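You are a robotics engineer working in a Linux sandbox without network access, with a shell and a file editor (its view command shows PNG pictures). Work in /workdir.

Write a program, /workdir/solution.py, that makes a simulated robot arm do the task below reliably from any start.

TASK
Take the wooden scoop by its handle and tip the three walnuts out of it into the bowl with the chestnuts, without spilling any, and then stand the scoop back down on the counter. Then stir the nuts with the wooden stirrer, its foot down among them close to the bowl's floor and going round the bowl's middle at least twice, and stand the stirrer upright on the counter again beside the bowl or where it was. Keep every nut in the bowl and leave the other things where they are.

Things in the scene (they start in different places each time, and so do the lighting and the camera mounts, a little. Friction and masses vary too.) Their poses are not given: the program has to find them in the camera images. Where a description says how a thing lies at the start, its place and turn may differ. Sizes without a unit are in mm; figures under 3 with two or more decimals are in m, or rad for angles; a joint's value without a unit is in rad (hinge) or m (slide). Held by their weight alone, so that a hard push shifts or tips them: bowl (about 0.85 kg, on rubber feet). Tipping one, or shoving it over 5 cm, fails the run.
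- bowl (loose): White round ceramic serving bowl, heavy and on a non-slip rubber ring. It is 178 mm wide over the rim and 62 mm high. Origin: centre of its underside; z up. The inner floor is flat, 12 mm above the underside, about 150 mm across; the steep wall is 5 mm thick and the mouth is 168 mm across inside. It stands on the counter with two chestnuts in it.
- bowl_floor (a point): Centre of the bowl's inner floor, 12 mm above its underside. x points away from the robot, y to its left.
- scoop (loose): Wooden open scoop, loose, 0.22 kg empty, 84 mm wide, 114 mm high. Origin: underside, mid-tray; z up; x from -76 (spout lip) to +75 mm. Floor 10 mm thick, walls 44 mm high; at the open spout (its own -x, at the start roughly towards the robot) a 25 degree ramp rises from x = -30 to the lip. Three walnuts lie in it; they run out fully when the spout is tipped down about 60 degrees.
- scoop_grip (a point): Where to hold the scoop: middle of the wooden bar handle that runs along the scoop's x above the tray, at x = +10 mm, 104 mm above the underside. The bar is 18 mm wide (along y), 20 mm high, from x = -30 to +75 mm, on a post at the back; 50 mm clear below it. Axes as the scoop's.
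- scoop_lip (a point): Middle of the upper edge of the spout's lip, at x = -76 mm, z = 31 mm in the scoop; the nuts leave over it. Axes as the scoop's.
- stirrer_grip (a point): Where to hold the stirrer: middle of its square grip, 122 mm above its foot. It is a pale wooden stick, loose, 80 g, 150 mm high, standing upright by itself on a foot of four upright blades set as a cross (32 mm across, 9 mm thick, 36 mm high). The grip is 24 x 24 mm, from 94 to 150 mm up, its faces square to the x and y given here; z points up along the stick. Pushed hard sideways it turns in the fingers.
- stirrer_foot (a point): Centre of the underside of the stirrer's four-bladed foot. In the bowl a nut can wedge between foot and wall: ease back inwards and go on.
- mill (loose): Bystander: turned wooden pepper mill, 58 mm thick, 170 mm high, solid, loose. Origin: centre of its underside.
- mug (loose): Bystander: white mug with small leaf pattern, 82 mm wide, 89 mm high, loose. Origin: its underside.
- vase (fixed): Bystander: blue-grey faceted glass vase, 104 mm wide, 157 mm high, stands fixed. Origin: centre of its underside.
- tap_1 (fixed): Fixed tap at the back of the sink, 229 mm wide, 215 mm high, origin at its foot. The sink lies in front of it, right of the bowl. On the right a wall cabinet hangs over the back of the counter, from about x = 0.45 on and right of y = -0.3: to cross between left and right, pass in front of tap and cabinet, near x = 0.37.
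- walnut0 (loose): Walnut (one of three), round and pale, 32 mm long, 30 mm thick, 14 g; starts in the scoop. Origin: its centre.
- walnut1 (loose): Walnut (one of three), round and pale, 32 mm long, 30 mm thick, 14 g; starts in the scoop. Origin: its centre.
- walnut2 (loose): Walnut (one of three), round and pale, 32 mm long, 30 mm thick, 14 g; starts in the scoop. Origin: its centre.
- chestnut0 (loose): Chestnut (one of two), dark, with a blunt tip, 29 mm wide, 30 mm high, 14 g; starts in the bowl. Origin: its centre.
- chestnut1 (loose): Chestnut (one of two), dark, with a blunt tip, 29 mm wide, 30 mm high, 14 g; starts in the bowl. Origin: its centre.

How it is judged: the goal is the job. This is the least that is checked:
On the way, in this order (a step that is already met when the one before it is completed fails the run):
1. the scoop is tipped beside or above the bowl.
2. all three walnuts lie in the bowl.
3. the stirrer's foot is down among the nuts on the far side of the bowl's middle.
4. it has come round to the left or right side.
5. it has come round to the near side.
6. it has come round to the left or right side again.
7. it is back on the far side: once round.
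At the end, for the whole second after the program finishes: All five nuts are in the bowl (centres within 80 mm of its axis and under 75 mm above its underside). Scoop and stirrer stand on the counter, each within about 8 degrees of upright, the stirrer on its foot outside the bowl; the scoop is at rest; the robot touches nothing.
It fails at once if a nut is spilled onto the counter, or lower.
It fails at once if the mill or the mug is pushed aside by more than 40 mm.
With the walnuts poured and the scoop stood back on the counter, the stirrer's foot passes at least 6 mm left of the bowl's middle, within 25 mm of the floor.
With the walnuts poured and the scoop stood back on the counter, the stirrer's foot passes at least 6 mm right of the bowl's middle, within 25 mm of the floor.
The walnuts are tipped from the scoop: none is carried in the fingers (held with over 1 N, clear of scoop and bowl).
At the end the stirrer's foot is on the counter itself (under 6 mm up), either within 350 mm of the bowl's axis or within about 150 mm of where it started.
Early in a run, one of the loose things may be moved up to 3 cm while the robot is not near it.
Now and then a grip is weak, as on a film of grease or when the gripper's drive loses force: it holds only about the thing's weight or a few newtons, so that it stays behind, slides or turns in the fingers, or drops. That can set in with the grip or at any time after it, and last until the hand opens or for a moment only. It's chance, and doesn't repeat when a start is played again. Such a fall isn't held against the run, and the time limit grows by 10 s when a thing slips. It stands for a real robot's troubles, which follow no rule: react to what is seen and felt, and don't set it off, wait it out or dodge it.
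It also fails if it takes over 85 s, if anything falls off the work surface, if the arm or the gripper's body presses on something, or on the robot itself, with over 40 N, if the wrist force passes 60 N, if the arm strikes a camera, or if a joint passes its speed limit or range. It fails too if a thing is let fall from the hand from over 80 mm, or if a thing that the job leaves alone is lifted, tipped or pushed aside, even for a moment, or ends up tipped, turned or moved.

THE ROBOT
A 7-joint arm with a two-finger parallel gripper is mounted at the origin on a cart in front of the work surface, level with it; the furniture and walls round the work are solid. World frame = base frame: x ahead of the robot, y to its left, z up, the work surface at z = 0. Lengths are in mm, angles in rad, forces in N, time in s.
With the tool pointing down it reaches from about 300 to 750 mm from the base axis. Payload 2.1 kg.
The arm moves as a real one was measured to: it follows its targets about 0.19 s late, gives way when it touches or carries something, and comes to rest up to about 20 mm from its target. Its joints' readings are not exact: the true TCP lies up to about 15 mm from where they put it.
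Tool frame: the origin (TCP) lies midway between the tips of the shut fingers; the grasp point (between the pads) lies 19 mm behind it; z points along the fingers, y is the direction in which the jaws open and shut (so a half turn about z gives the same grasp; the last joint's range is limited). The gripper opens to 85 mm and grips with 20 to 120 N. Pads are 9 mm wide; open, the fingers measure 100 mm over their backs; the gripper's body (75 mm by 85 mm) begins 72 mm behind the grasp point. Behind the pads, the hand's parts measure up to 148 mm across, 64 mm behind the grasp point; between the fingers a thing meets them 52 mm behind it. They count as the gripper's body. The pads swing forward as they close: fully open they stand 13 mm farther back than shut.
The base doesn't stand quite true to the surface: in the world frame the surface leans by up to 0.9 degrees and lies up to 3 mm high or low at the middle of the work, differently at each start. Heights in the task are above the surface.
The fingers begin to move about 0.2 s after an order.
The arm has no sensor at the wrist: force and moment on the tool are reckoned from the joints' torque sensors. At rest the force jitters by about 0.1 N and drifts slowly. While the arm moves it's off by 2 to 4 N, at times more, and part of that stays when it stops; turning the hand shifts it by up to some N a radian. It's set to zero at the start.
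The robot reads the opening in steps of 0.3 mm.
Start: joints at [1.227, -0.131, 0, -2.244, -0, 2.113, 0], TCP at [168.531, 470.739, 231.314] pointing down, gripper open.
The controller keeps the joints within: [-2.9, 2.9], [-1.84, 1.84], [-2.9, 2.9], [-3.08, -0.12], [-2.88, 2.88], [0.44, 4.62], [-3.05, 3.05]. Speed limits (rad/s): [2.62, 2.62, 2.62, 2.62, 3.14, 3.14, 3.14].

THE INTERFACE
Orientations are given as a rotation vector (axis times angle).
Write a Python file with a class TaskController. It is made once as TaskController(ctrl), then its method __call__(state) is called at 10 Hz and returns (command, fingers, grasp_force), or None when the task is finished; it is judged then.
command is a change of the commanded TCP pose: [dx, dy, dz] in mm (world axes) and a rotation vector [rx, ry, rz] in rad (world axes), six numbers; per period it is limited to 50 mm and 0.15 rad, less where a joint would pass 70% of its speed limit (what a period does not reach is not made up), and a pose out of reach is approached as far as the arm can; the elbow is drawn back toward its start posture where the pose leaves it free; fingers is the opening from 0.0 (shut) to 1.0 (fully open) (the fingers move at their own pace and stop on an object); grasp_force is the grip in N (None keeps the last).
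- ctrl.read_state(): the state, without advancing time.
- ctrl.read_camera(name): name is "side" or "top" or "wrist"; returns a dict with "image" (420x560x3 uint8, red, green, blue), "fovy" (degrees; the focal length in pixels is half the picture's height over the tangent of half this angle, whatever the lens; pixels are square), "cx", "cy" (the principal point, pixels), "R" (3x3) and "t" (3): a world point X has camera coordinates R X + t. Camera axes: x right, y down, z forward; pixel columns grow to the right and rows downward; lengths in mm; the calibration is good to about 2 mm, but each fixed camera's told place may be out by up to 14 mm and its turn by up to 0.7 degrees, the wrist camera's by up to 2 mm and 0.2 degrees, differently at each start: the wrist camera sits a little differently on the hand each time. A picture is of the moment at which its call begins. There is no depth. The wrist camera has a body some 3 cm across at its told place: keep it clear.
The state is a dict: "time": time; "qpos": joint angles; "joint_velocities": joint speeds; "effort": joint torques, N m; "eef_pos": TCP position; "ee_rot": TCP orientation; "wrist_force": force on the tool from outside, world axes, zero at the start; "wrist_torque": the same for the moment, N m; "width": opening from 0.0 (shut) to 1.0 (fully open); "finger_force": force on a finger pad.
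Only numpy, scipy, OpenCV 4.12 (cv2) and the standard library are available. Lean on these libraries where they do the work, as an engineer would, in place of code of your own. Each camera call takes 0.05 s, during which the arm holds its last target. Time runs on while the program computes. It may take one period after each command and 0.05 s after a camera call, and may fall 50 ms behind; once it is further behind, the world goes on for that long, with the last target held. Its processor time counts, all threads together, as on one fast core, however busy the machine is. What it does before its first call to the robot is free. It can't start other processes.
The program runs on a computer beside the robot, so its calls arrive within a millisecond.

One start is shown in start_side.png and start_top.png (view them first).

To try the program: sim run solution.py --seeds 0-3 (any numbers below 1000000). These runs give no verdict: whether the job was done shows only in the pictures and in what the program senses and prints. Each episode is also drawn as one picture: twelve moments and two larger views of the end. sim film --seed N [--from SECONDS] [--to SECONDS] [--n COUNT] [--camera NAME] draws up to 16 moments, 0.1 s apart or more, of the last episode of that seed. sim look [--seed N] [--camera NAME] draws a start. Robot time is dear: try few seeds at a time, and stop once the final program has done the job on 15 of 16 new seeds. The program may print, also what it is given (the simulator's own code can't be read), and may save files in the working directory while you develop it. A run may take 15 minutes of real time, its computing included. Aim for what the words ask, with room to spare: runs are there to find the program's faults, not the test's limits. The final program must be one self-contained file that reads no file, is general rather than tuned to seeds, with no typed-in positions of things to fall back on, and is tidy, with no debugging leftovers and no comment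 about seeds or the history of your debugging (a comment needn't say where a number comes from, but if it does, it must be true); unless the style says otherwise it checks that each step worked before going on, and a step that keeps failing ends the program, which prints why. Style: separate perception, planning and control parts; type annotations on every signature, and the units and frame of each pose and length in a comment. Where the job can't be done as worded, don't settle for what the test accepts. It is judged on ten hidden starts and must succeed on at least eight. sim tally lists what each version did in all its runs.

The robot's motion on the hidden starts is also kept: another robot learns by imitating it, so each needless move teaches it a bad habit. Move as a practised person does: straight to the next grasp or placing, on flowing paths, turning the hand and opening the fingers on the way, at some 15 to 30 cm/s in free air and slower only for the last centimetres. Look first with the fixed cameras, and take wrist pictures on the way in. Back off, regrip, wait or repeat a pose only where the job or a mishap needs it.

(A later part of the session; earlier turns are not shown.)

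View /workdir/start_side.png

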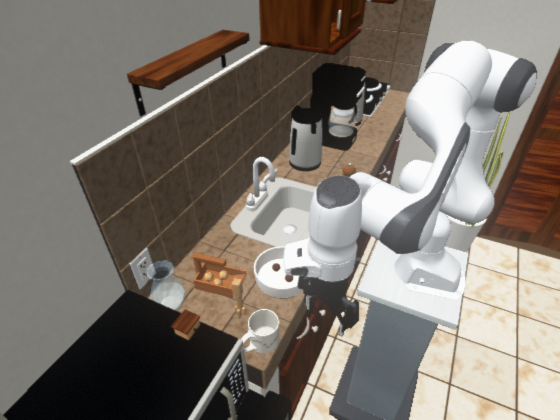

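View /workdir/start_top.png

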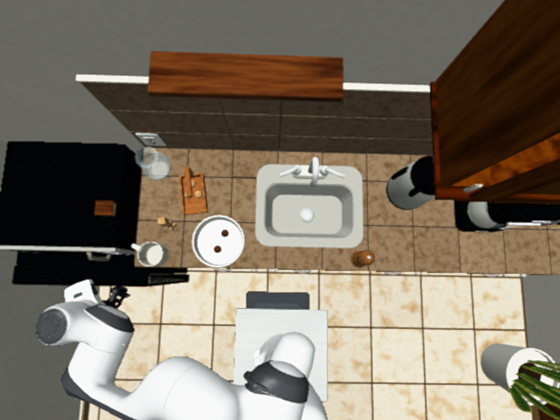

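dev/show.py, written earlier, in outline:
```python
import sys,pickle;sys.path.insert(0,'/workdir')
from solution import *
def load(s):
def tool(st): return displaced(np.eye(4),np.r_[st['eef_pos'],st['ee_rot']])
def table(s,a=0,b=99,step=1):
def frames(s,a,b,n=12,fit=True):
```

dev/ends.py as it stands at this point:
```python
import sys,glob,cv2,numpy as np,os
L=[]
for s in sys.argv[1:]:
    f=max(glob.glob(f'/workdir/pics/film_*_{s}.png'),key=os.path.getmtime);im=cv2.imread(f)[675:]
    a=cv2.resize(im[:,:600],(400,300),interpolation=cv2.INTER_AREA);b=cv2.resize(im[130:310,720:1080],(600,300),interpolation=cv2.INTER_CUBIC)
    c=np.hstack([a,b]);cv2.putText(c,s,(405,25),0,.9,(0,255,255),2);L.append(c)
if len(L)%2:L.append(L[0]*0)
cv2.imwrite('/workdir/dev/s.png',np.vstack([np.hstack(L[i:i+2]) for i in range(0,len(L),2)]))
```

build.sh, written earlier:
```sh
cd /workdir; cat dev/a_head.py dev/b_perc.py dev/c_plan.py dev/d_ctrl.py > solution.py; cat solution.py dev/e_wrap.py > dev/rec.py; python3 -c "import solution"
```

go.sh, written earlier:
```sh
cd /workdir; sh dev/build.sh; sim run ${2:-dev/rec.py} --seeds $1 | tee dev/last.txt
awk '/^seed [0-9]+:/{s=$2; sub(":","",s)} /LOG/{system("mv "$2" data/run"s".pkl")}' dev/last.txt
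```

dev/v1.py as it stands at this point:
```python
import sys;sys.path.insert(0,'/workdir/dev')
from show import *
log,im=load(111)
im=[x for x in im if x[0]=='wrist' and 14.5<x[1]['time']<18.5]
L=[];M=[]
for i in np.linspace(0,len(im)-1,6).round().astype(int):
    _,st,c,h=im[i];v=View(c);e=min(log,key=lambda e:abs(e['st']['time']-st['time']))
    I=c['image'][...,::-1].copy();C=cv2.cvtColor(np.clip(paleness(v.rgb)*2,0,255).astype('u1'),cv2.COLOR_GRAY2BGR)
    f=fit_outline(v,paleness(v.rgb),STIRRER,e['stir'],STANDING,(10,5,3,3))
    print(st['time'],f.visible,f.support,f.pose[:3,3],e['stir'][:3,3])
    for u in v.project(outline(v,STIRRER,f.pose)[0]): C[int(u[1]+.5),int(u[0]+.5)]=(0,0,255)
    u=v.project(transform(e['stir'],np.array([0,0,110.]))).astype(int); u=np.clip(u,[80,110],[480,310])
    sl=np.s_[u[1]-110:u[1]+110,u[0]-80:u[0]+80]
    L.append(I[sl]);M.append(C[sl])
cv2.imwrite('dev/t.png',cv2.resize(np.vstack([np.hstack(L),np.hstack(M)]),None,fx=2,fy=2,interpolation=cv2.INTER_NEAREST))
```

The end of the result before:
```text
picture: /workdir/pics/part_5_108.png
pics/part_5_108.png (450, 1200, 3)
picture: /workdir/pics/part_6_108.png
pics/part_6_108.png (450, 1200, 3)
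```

```bash
cd /workdir && cat > dev/v7.py <<'E'
import subprocess,cv2,numpy as np
L=[]
for s in range(100,116):
    f=subprocess.run(f'sim film --seed {s} --from 5 --to 21 --n 2 --camera top'.split() if s==111 else f'sim film --seed {s} --from 3 --to 40 --n 2 --camera top'.split(),capture_output=True,text=True).stdout.split()[-1]
    im=cv2.imread(f);a,b=im[:,:600],im[:,600:]
    d=np.clip(np.abs(a.astype(int)-b).max(2)*5,0,255).astype('u1')
    o=(b*.5).astype('u1');o[...,2]=np.maximum(o[...,2],d)
    o=cv2.resize(o[140:310,130:450],None,fx=1.55,fy=1.55);cv2.putText(o,str(s),(200,25),0,.8,(0,255,255),2);L.append(o)
cv2.imwrite('dev/t.png',np.vstack([np.hstack(L[i:i+4]) for i in range(0,16,4)]))
E
python3 dev/v7.py
```

View /workdir/dev/t.png

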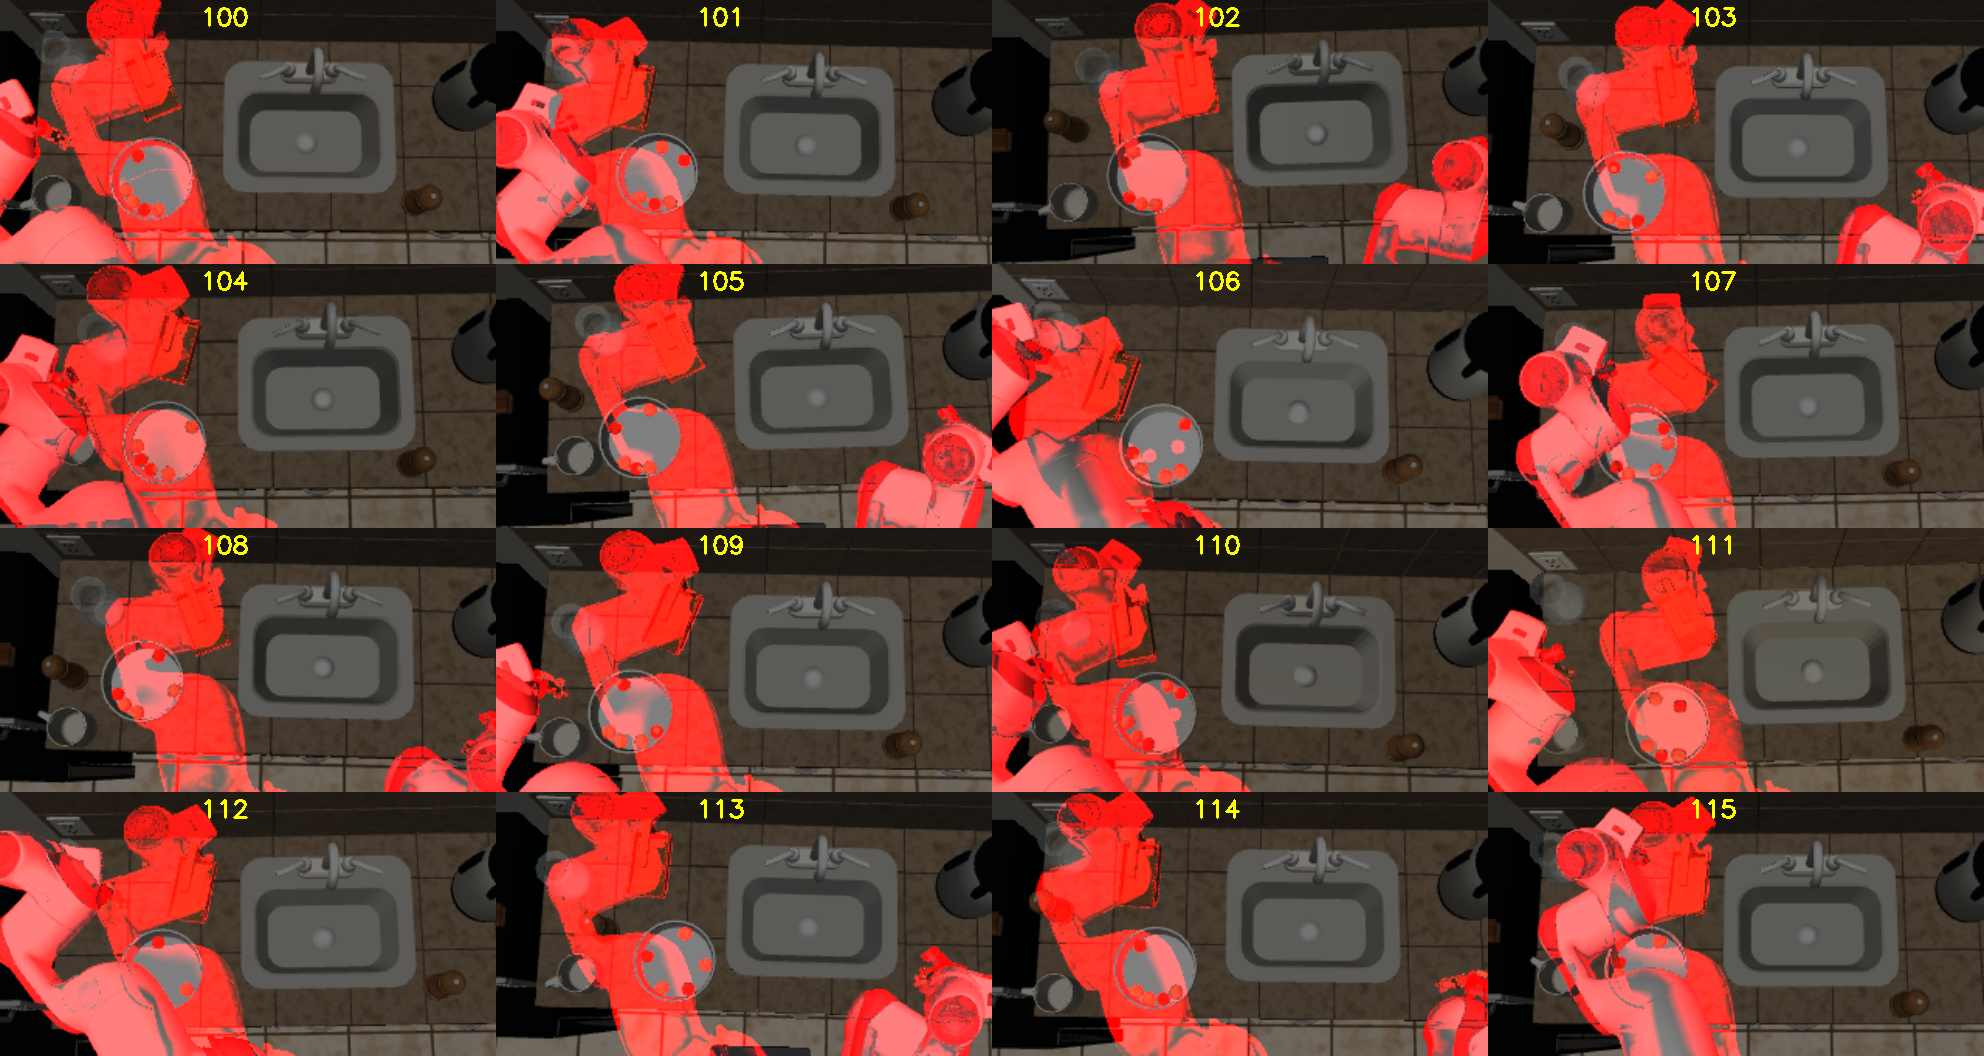

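```bash
cd /workdir && cat > dev/v7.py <<'E'
import subprocess,cv2,numpy as np
L=[]
for s,cam,t0 in [(s,'side',2.5) for s in (101,104,106,107,110,111,112,113,114,115)]+[(s,'top',0) for s in (102,103,105,108,113,114)]:
    f=subprocess.run(f'sim film --seed {s} --from {t0} --to 40 --n 2 --camera {cam}'.split(),capture_output=True,text=True).stdout.split()[-1]
    im=cv2.imread(f);a,b=im[:,:600],im[:,600:]
    d=np.clip(np.abs(a.astype(int)-b).max(2)*5,0,255).astype('u1')
    o=(b*.5).astype('u1');o[...,2]=np.maximum(o[...,2],d)
    o=o[250:410,150:350] if cam=='side' else o[150:310,120:320]
    o=cv2.resize(o,None,fx=2.4,fy=2.4);cv2.putText(o,str(s),(200,25),0,.8,(0,255,255),2);L.append(o)
cv2.imwrite('dev/t.png',np.vstack([np.hstack(L[i:i+4]) for i in range(0,16,4)]))
E
python3 dev/v7.py
```

View /workdir/dev/t.png

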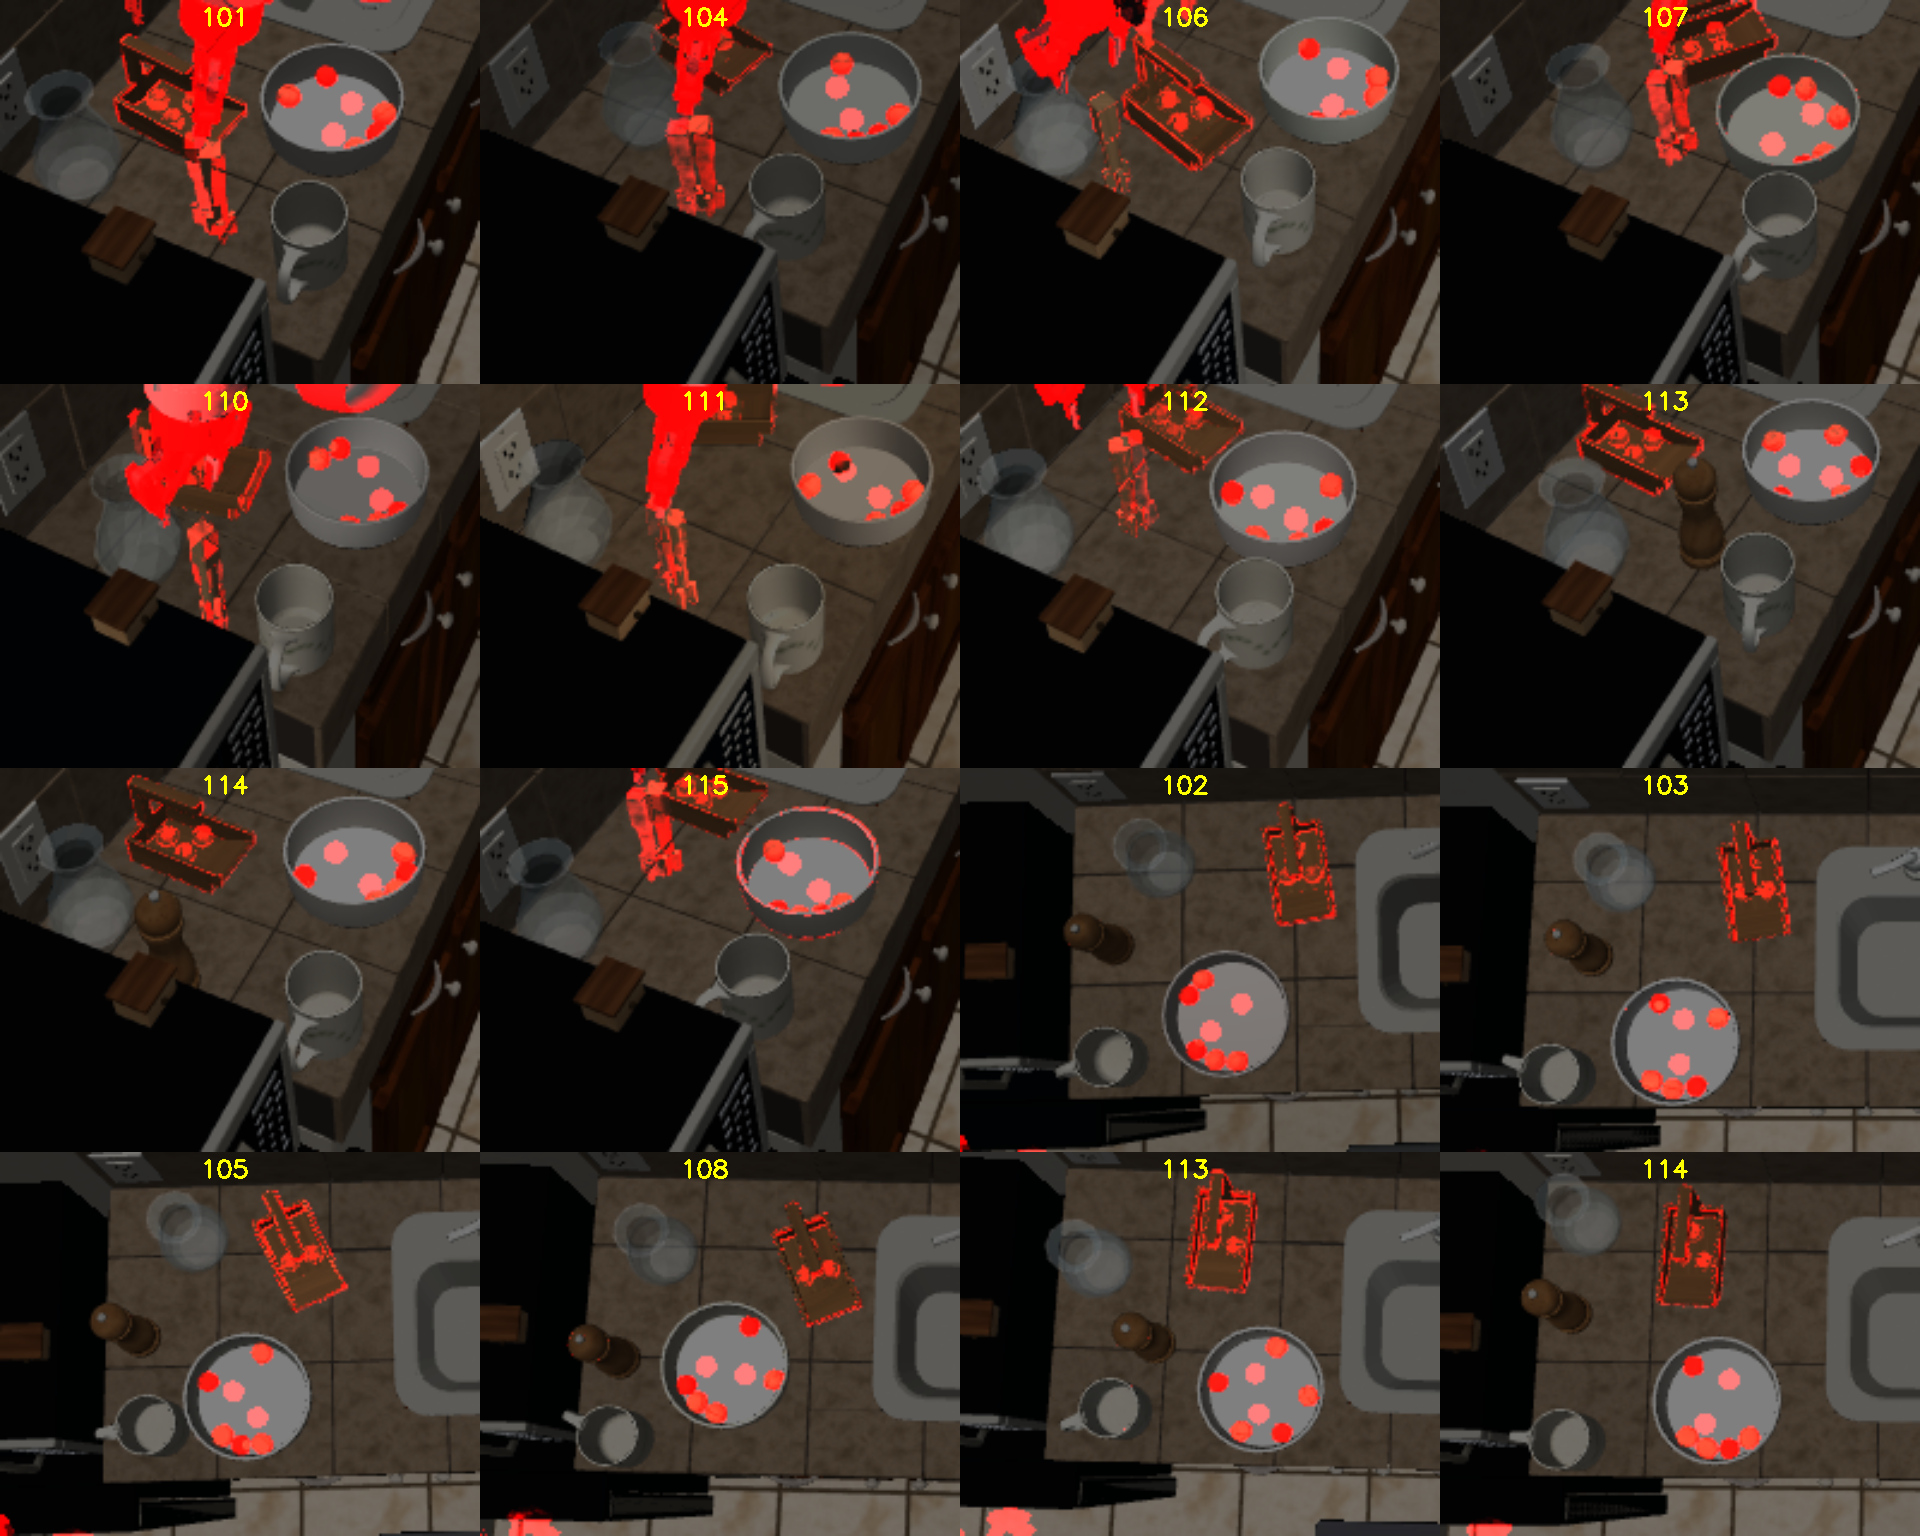

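```bash
cd /workdir && sh dev/go.sh 111,114 && OMP_NUM_THREADS=1 python3 dev/an.py 111 114; python3 - <<'E'
import sys;sys.path.insert(0,'dev')
from show import *
log,_=load(114)
t=max(log,key=lambda e:norm(e['st']['wrist_force']))['st']['time'];table(114,t-1.2,t+.8)
held(111,16,40)
print(max(e['cpu'] for e in log[1:]))
E
```

```text
seed 111: ran (31.95 s)
  peaks (forces smoothed over 0.04 s; joint_speed as a share of its limit): {'wrist_N': 4.12, 'joint_speed': 0.48}
  printed:
    LOG /workdir/data/r_87013072.pkl turns 2.34
seed 114: ran (35.3 s)
  peaks (forces smoothed over 0.04 s; joint_speed as a share of its limit): {'wrist_N': 11.1, 'joint_speed': 0.64}
  printed:
    LOG /workdir/data/r_88876442.pkl turns 2.34
seed 111 drawn, picture: /workdir/pics/film_60_111.png
seed 114 drawn, picture: /workdir/pics/film_60_114.png
2 run
10.90 op/put_down/carry/travel [608.7 278.0 171.6] off [4.6 2.3 8.0] F [-0.5  0.7 -2.0] w14.9 f98 qd0.7 c0 obj [600.1 278.2  86.9] tilt 4
11.00 op/put_down/carry/travel [620.2 286.3 169.4] off [4.6 2.5 7.6] F [-0.4 -0.5 -2.4] w14.9 f98 qd0.5 c27 obj [611.6 285.9  84.7] tilt 4
11.15 op/put_down/carry/travel [629.5 293.9 158.9] off [4.5 2.6 7.2] F [ 0.1 -0.6 -1.5] w14.9 f98 qd0.3 c1 obj [620.7 292.8  74.2] tilt 3
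11.25 op/put_down/carry/travel [629.8 294.6 148.2] off [4.6 2.9 6.9] F [-0.2  0.3 -1.2] w14.9 f98 qd0.2 c21 obj [620.1 293.0  63.7] tilt 3
11.40 ur/return_scoop/put_down [628.0 293.7 128.5] off [4.8 3.1 6.6] F [-0.6  0.2 -2.2] w14.9 f98 qd0.2 c0 obj [616.8 291.3  44.1] tilt 2
11.50 ur/return_scoop/put_down [628.4 293.8 116.8] off [4.9 3.5 6.3] F [-0.5 -0.9 -3.0] w14.9 f98 qd0.2 c26 obj [617.0 291.4  32.5] tilt 2
11.65 ur/return_scoop/put_down [629.4 294.2 101.9] off [5.0 3.8 6.1] F [-1.1 -1.0 -3.2] w14.9 f98 qd0.1 c0 obj [617.8 291.8  17.6] tilt 2
11.75 ur/return_scoop/put_down [629.7 294.4  95.5] off [5.0 4.2 6.0] F [-1.2 -1.8 -2.0] w14.9 f98 qd0.1 c1 obj [618.0 292.1  11.3] tilt 2
11.85 ur/return_scoop/put_down [630.1 294.8  91.5] off [5.0 4.2 6.0] F [-0.9 -2.5 -1.2] w14.9 f98 qd0.1 c1 obj [618.3 292.7   7.3] tilt 2
11.95 ur/return_scoop/put_down [630.4 295.5  88.7] off [5.0 4.2 6.0] F [-0.6 -2.1 -1.2] w14.9 f98 qd0.1 c0 obj [618.7 293.5   4.5] tilt 2
12.05 t_down/let_go/wait_until [631.0 296.0  86.2] off [5.0 4.2 6.0] F [-3.9 -2.8  9.9] w14.9 f100 qd0.1 c0 
12.15 t_down/let_go/wait_until [631.8 296.4  86.3] off [5.0 4.2 6.0] F [-1.4 -1.7  1.7] w14.9 f98 qd0.0 c1 
12.25 t_down/let_go/wait_until [632.0 296.4  86.5] off [5.0 4.2 6.0] F [-0.8 -1.4  0.1] w14.9 f98 qd0.0 c0 
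12.35 travel                   [632.2 296.5  86.6] off [4.5 4.1 5.7] F [-0.5 -1.0  0.4] w28.2 f0 qd0.0 c30 
12.50 travel                   [632.5 297.0  87.1] off [4.0 4.1 5.3] F [-0.9 -1.4  0.1] w50.6 f0 qd0.0 c1 
12.60 travel                   [633.6 297.8  88.5] off [3.4 3.9 5.3] F [-1.7 -1.0 -1.1] w51.9 f0 qd0.0 c0 
12.70 travel                   [636.8 299.5  94.1] off [2.9 3.6 5.4] F [-1.8 -1.1 -1.0] w51.9 f0 qd0.1 c0 
12.80 take/travel              [639.7 300.8 106.9] off [2.5 3.5 5.7] F [-1.4  0.1 -1.7] w51.9 f0 qd0.3 c8 
17.30 stirrer [ -2.2  -0.1 -18.9] [ 0.0  0.0 -0.1] vis 1.00 sup 0.84 
17.55 stirrer [ -2.1  -0.1 -19.0] [ 0.1 -0.1 -0.2] vis 1.00 sup 0.81 
17.80 stirrer [ -2.1  -0.0 -19.1] [ 0.1 -0.1 -0.1] vis 1.00 sup 0.82 
18.05 stirrer [ -2.2  -0.2 -18.8] [ 0.1  0.0 -0.3] vis 1.00 sup 0.77 
18.30 stirrer [ -2.1  -0.1 -18.9] [0.0 0.0 0.0] vis 1.00 sup 0.79 
18.55 stirrer [ -2.1  -0.1 -19.1] [ 0.0 -0.1 -0.1] vis 1.00 sup 0.77 
18.80 stirrer [ -2.0  -0.1 -19.1] [-0.0 -0.1  0.1] vis 1.00 sup 0.71 
19.05 stirrer [ -2.1  -0.1 -19.0] [ 0.1  0.1 -0.3] vis 0.95 sup 0.72 
19.30 stirrer [ -2.3  -0.2 -18.1] [ 0.2 -0.2  0.2] vis 0.98 sup 0.74 
19.55 stirrer [ -3.2  -0.9 -13.3] [ 1.0 -0.1 -3.6] vis 1.00 sup 0.69 
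19.80 stirrer [ -3.2  -0.4 -12.9] [-0.8  0.1  3.6] vis 0.99 sup 0.73 
20.05 stirrer [ -3.1  -0.5 -12.8] [ 0.0 -0.0 -0.1] vis 0.98 sup 0.77 
20.30 stirrer [ -3.2  -0.5 -12.9] [ 0.0 -0.0 -0.1] vis 1.00 sup 0.74 
20.55 stirrer [ -3.2  -0.6 -12.9] [ 0.0  0.1 -0.1] vis 1.00 sup 0.79 
20.80 stirrer [ -3.2  -0.6 -12.8] [-0.1 -0.0  0.1] vis 1.00 sup 0.78 
21.05 stirrer [ -3.2  -0.5 -12.8] [-0.0  0.0  0.1] vis 1.00 sup 0.77 
21.30 stirrer [ -3.2  -0.7 -12.8] [-0.0 -0.1 -0.4] vis 1.00 sup 0.78 
21.55 stirrer [ -3.2  -0.7 -12.9] [ 0.0  0.2 -0.5] vis 1.00 sup 0.73 
21.80 stirrer [ -3.2  -0.6 -12.8] [-0.1  0.1  0.2] vis 1.00 sup 0.80 
22.05 stirrer [ -3.2  -0.5 -12.8] [-0.0  0.1  0.2] vis 0.98 sup 0.75 
22.30 stirrer [ -3.2  -0.5 -12.8] [-0.0 -0.0  0.2] vis 0.96 sup 0.74 
22.55 stirrer [ -3.2  -0.4 -12.8] [0.0 0.1 0.2] vis 0.97 sup 0.72 
22.80 stirrer [ -3.2  -0.5 -12.9] [-0.0  0.1  0.1] vis 0.98 sup 0.80 
23.05 stirrer [ -3.2  -0.6 -12.8] [-0.1  0.0  0.1] vis 1.00 sup 0.73 
23.30 stirrer [ -3.2  -0.6 -12.8] [-0.0 -0.0 -0.1] vis 1.00 sup 0.78 
23.55 stirrer [ -3.2  -0.6 -12.8] [-0.1  0.0  0.1] vis 1.00 sup 0.76 
23.80 stirrer [ -3.2  -0.8 -12.9] [ 0.1  0.0 -0.8] vis 1.00 sup 0.75 
24.05 stirrer [ -3.2  -0.6 -12.9] [ 0.0  0.0 -0.4] vis 1.00 sup 0.76 
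24.30 stirrer [ -3.2  -0.5 -12.8] [0.0 0.1 0.0] vis 0.99 sup 0.76 
24.55 stirrer [ -3.2  -0.5 -12.8] [-0.1 -0.0  0.2] vis 0.97 sup 0.76 
24.80 stirrer [ -3.2  -0.4 -12.8] [-0.1 -0.1  0.3] vis 0.96 sup 0.70 
25.05 stirrer [ -3.2  -0.5 -12.8] [-0.0  0.0  0.2] vis 0.97 sup 0.73 
25.30 stirrer [ -3.2  -0.5 -12.9] [ 0.0  0.1 -0.1] vis 0.98 sup 0.79 
25.55 stirrer [ -3.2  -0.6 -12.8] [ 0.1 -0.0 -0.3] vis 1.00 sup 0.77 
25.80 stirrer [ -3.2  -0.5 -12.8] [-0.0  0.0  0.1] vis 1.00 sup 0.78 
26.05 stirrer [ -3.2  -0.4 -12.9] [-0.0  0.0  0.2] vis 1.00 sup 0.76 
26.30 stirrer [ -3.2  -0.5 -12.9] [ 0.1  0.1 -0.3] vis 1.00 sup 0.76 
26.55 stirrer [ -3.2  -0.6 -12.8] [-0.0  0.0 -0.0] vis 1.00 sup 0.77 
26.80 stirrer [ -3.2  -0.5 -12.9] [-0.1 -0.0  0.1] vis 0.99 sup 0.76 
27.05 stirrer [ -3.2  -0.5 -12.8] [0.0 0.1 0.1] vis 0.97 sup 0.77 
27.30 stirrer [ -3.1  -0.5 -12.8] [-0.1 -0.1 -0.0] vis 0.97 sup 0.78 
27.55 stirrer [ -3.2  -0.5 -12.9] [ 0.0 -0.1 -0.0] vis 1.00 sup 0.80 
27.80 stirrer [ -3.2  -0.4 -13.2] [ 0.1 -0.1 -0.1] vis 1.00 sup 0.87 
28.05 stirrer [ -3.1  -0.4 -13.3] [ 0.1 -0.1  0.2] vis 1.00 sup 0.84 
28.30 stirrer [ -3.2  -0.5 -13.0] [ 0.1 -0.1 -0.1] vis 1.00 sup 0.83 
28.55 stirrer [ -3.2  -0.5 -13.1] [ 0.1 -0.0 -0.1] vis 1.00 sup 0.78 
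28.80 stirrer [ -3.2  -0.4 -13.1] [ 0.2 -0.2 -0.3] vis 1.00 sup 0.79 
29.05 stirrer [ -3.2  -0.4 -13.1] [ 0.1 -0.2  0.2] vis 1.00 sup 0.81 
0.06623698199999994
Traceback (most recent call last):
  File "/workdir/dev/an.py", line 41, in <module>
    for s in S: summary(s)
                ~~~~~~~^^^
  File "/workdir/dev/an.py", line 28, in summary
    A=make_pose(sh.anchor);t=twist_between(first@A,r@A);D.append((norm(t[:3]),np.degrees(norm(t[3:]))));sup.append(fit_outline(v,sh.cue(v.rgb),sh,T@r,np.eye(6)*1e-3,(3,)).support)
                                                                                                                                 ^^^^^^
AttributeError: 'Shape' object has no attribute 'cue'. Did you mean: 'cues'?
```

```bash
cd /workdir && sed -i 's/sh.cue(v.rgb)/[q(v.rgb) for q in sh.cues]/' dev/an.py; OMP_NUM_THREADS=1 python3 dev/an.py 111 114; python3 dev/show.py "table(111,19.1,19.8)"
```

```text
111: r 25..41 (33) z 6..16 dF 2.1 Fz 1.1 | q4 0.22 stir [494.9 461.4   6.4] 0.39 cab 411 wall 29 shelf 59 | minpad 6 | scoop at [ -2.1   0.0 -20.1] drift [0.9 0.4] miss 0 sup 0.85 | stirrer at [ -2.1  -0.1 -18.8] drift [6.2 3.8] miss 0 sup 0.69
114: r 31..44 (35) z 2..13 dF 2.3 Fz -0.3 | q4 0.11 stir [ 371.7 -420.1    4.2] -0.15 cab 96 wall 43 shelf 60 | minpad 98 | scoop at [ -1.3   0.1 -20.3] drift [1.1 1.0] miss 0 sup 0.93 | stirrer at [  0.0   0.9 -15.7] drift [0.4 0.9] miss 0 sup 0.88
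19.20 /enter_bowl/carry/travel [390.8 233.3 203.1] off [-5.4 -2.9  5.3] F [-0.9 -2.9  0.1] w22.2 f75 qd0.5 c0 obj [385.1 229.7  99.1] tilt 1
19.30 /enter_bowl/carry/travel [384.8 227.8 195.4] off [-5.0 -2.7  4.5] F [-0.3 -2.3  0.6] w23.7 f6 qd0.4 c39 obj [379.5 225.0  91.4] tilt 0
19.45 /enter_bowl/carry/travel [378.0 226.3 178.2] off [-4.4 -2.6  3.9] F [-0.0 -2.4  0.3] w21.8 f98 qd0.3 c0 obj [373.2 224.3  74.1] tilt 0
19.55 /enter_bowl/carry/travel [375.7 226.3 168.1] off [-3.2 -2.2  3.1] F [-1.2 -1.9 -0.2] w21.8 f98 qd0.4 c17 obj [369.9 225.6  58.6] tilt 0
19.70 stir/circle              [375.1 226.5 154.3] off [-3.2 -2.2  3.1] F [-1.5 -1.1  0.1] w21.8 f98 qd0.2 c0 obj [369.3 226.0  44.8] tilt 0
19.80 stir/circle              [375.9 226.2 147.6] off [-3.2 -2.2  3.1] F [-0.8 -1.6  0.0] w21.8 f98 qd0.2 c25 obj [370.7 224.8  37.5] tilt 0
```

```bash
cd /workdir && sh dev/build.sh && sim run solution.py --seeds 200-207 | grep -v drawn && python3 dev/ends.py 200 201 202 203 204 205 206 207
```

View /workdir/dev/s.png

```text
seed 200: ran (29.3 s)
  peaks (forces smoothed over 0.04 s; joint_speed as a share of its limit): {'wrist_N': 7.38, 'joint_speed': 0.57}
seed 201: ran (37.2 s)
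  peaks (forces smoothed over 0.04 s; joint_speed as a share of its limit): {'wrist_N': 6.86, 'joint_speed': 0.47}
  printed:
    18.1 s: stirrer: the grip has lost its force
seed 202: ran (28.95 s)
  peaks (forces smoothed over 0.04 s; joint_speed as a share of its limit): {'wrist_N': 4.54, 'joint_speed': 0.47}
seed 203: ran (34.75 s, 0.05 s of it while the program computed)
  peaks (forces smoothed over 0.04 s; joint_speed as a share of its limit): {'wrist_N': 5.21, 'joint_speed': 0.48}
seed 204: ran (37.82 s, 0.12 s of it while the program computed)
  peaks (forces smoothed over 0.04 s; joint_speed as a share of its limit): {'wrist_N': 4.92, 'joint_speed': 0.52}
  printed:
    17.5 s: stirrer: the grip has lost its force
seed 205: ran (35.77 s, 0.22 s of it while the program computed)
  peaks (forces smoothed over 0.04 s; joint_speed as a share of its limit): {'wrist_N': 7.6, 'joint_speed': 0.68}
  printed:
    16.7 s: stirrer: it is not seen in the fingers
seed 206: ran (35.35 s)
  peaks (forces smoothed over 0.04 s; joint_speed as a share of its limit): {'wrist_N': 5.71, 'joint_speed': 0.49}
seed 207: ran (35.8 s, 0.05 s of it while the program computed)
  peaks (forces smoothed over 0.04 s; joint_speed as a share of its limit): {'wrist_N': 4.99, 'joint_speed': 0.49}
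8 run
```

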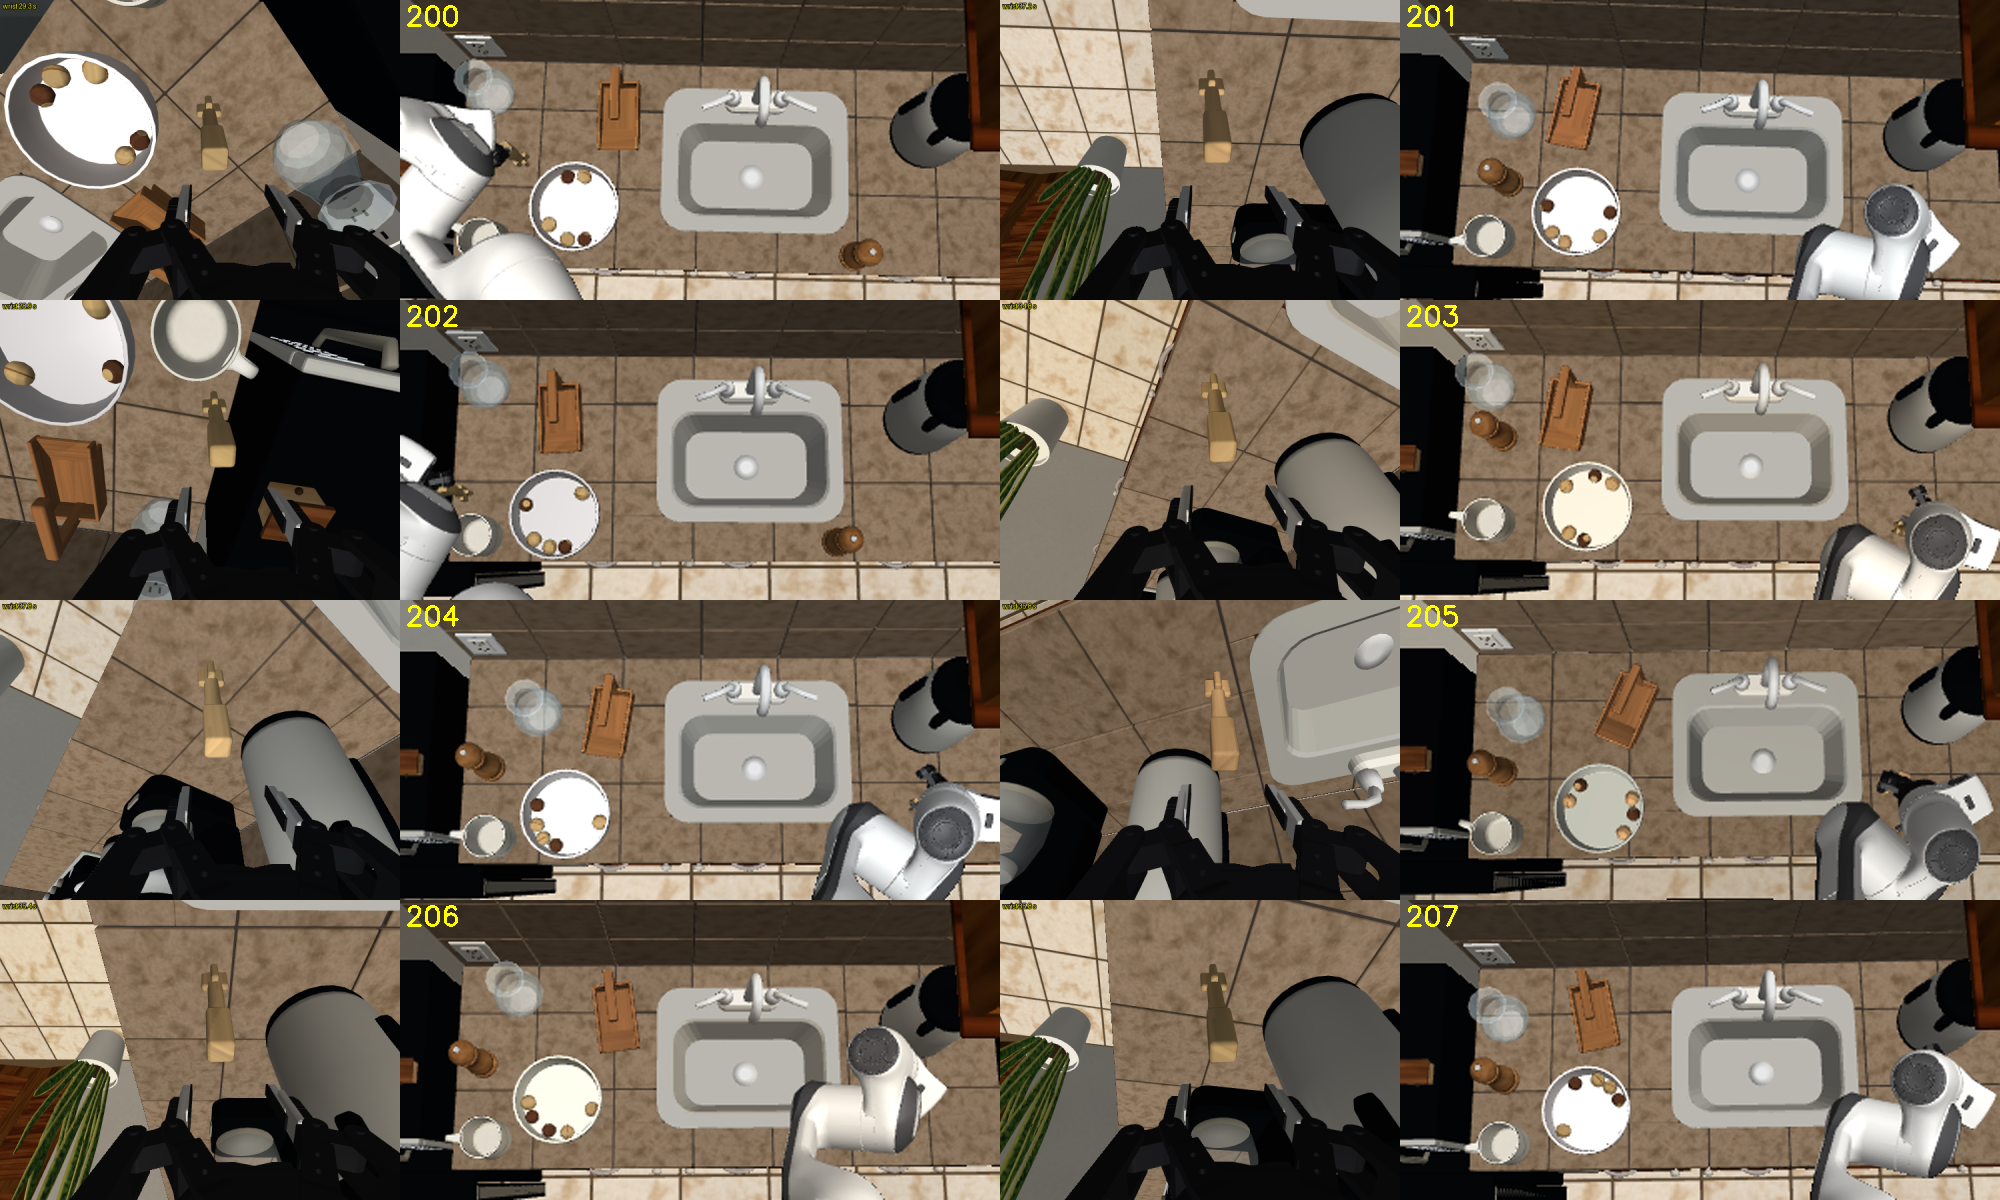

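```bash
cd /workdir && sh dev/go.sh 205; export OMP_NUM_THREADS=1; python3 dev/an.py 205; python3 dev/show.py "held(205,15,40)" | awk '{print $1,$2,$3,$4,$5,$6,$(NF-2),$NF}' | column -c 200; sed -e 's/load(111)/load(205)/; s/14.5<x\[1\]\[.time.\]<18.5/14.8<x[1]["time"]<23/; s/fit_outline(v,paleness(v.rgb),/fit_outline(v,[paleness(v.rgb),brightness(v.rgb)],/; s/np.clip(paleness(v.rgb)\*2/np.clip(brightness(v.rgb)*1.3/' dev/v1.py > dev/v8.py; python3 dev/v8.py
```

View /workdir/dev/t.png

```text
seed 205: ran (46.85 s)
  peaks (forces smoothed over 0.04 s; joint_speed as a share of its limit): {'wrist_N': 12.77, 'joint_speed': 0.69}
  printed:
    4.4 s: scoop: the grip has lost its force
    7.3 s: scoop: the grip has lost its force
    23.9 s: stirrer: it has moved in the fingers
    LOG /workdir/data/r_478424126.pkl turns 2.32
seed 205 drawn, picture: /workdir/pics/film_69_205.png
1 run
205: r 30..48 (38) z 5..15 dF 2.8 Fz 1.4 | q4 0.04 stir [ 423.2 -335.3    3.5] -0.25 cab 71 wall 83 shelf 72 | minpad 13 | scoop at [ -1.7   1.3 -20.4] drift [6.4 0.8] miss 0 sup 0.90 | stirrer at [-2.6 -0.8 -8.8] drift [14.5  5.6] miss 12 sup 0.62
15.05 0.0 0.0 [ 425.0 -340.0    0.0] [ 425.0 -340.0    0.0]
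16.3 0.0 0.0 [ 425.0 -340.0    0.0] [ 425.0 -340.0    0.0]
18.45 0.0 0.0 [ 425.0 -340.0    0.0] [ 425.0 -340.0    0.0]
19.7 0.6041666666666666 0.5517241379310345 [ 423.5 -326.4   11.0] [ 425.0 -340.0    0.0]
20.95 1.0 0.9054054054054054 [ 419.4 -333.9    2.8] [ 419.0 -332.5    2.3]
22.9 0.9662921348314607 0.4883720930232558 [ 432.0 -339.7   -1.2] [ 418.4 -331.4    2.0]
bash: column: command not found
```

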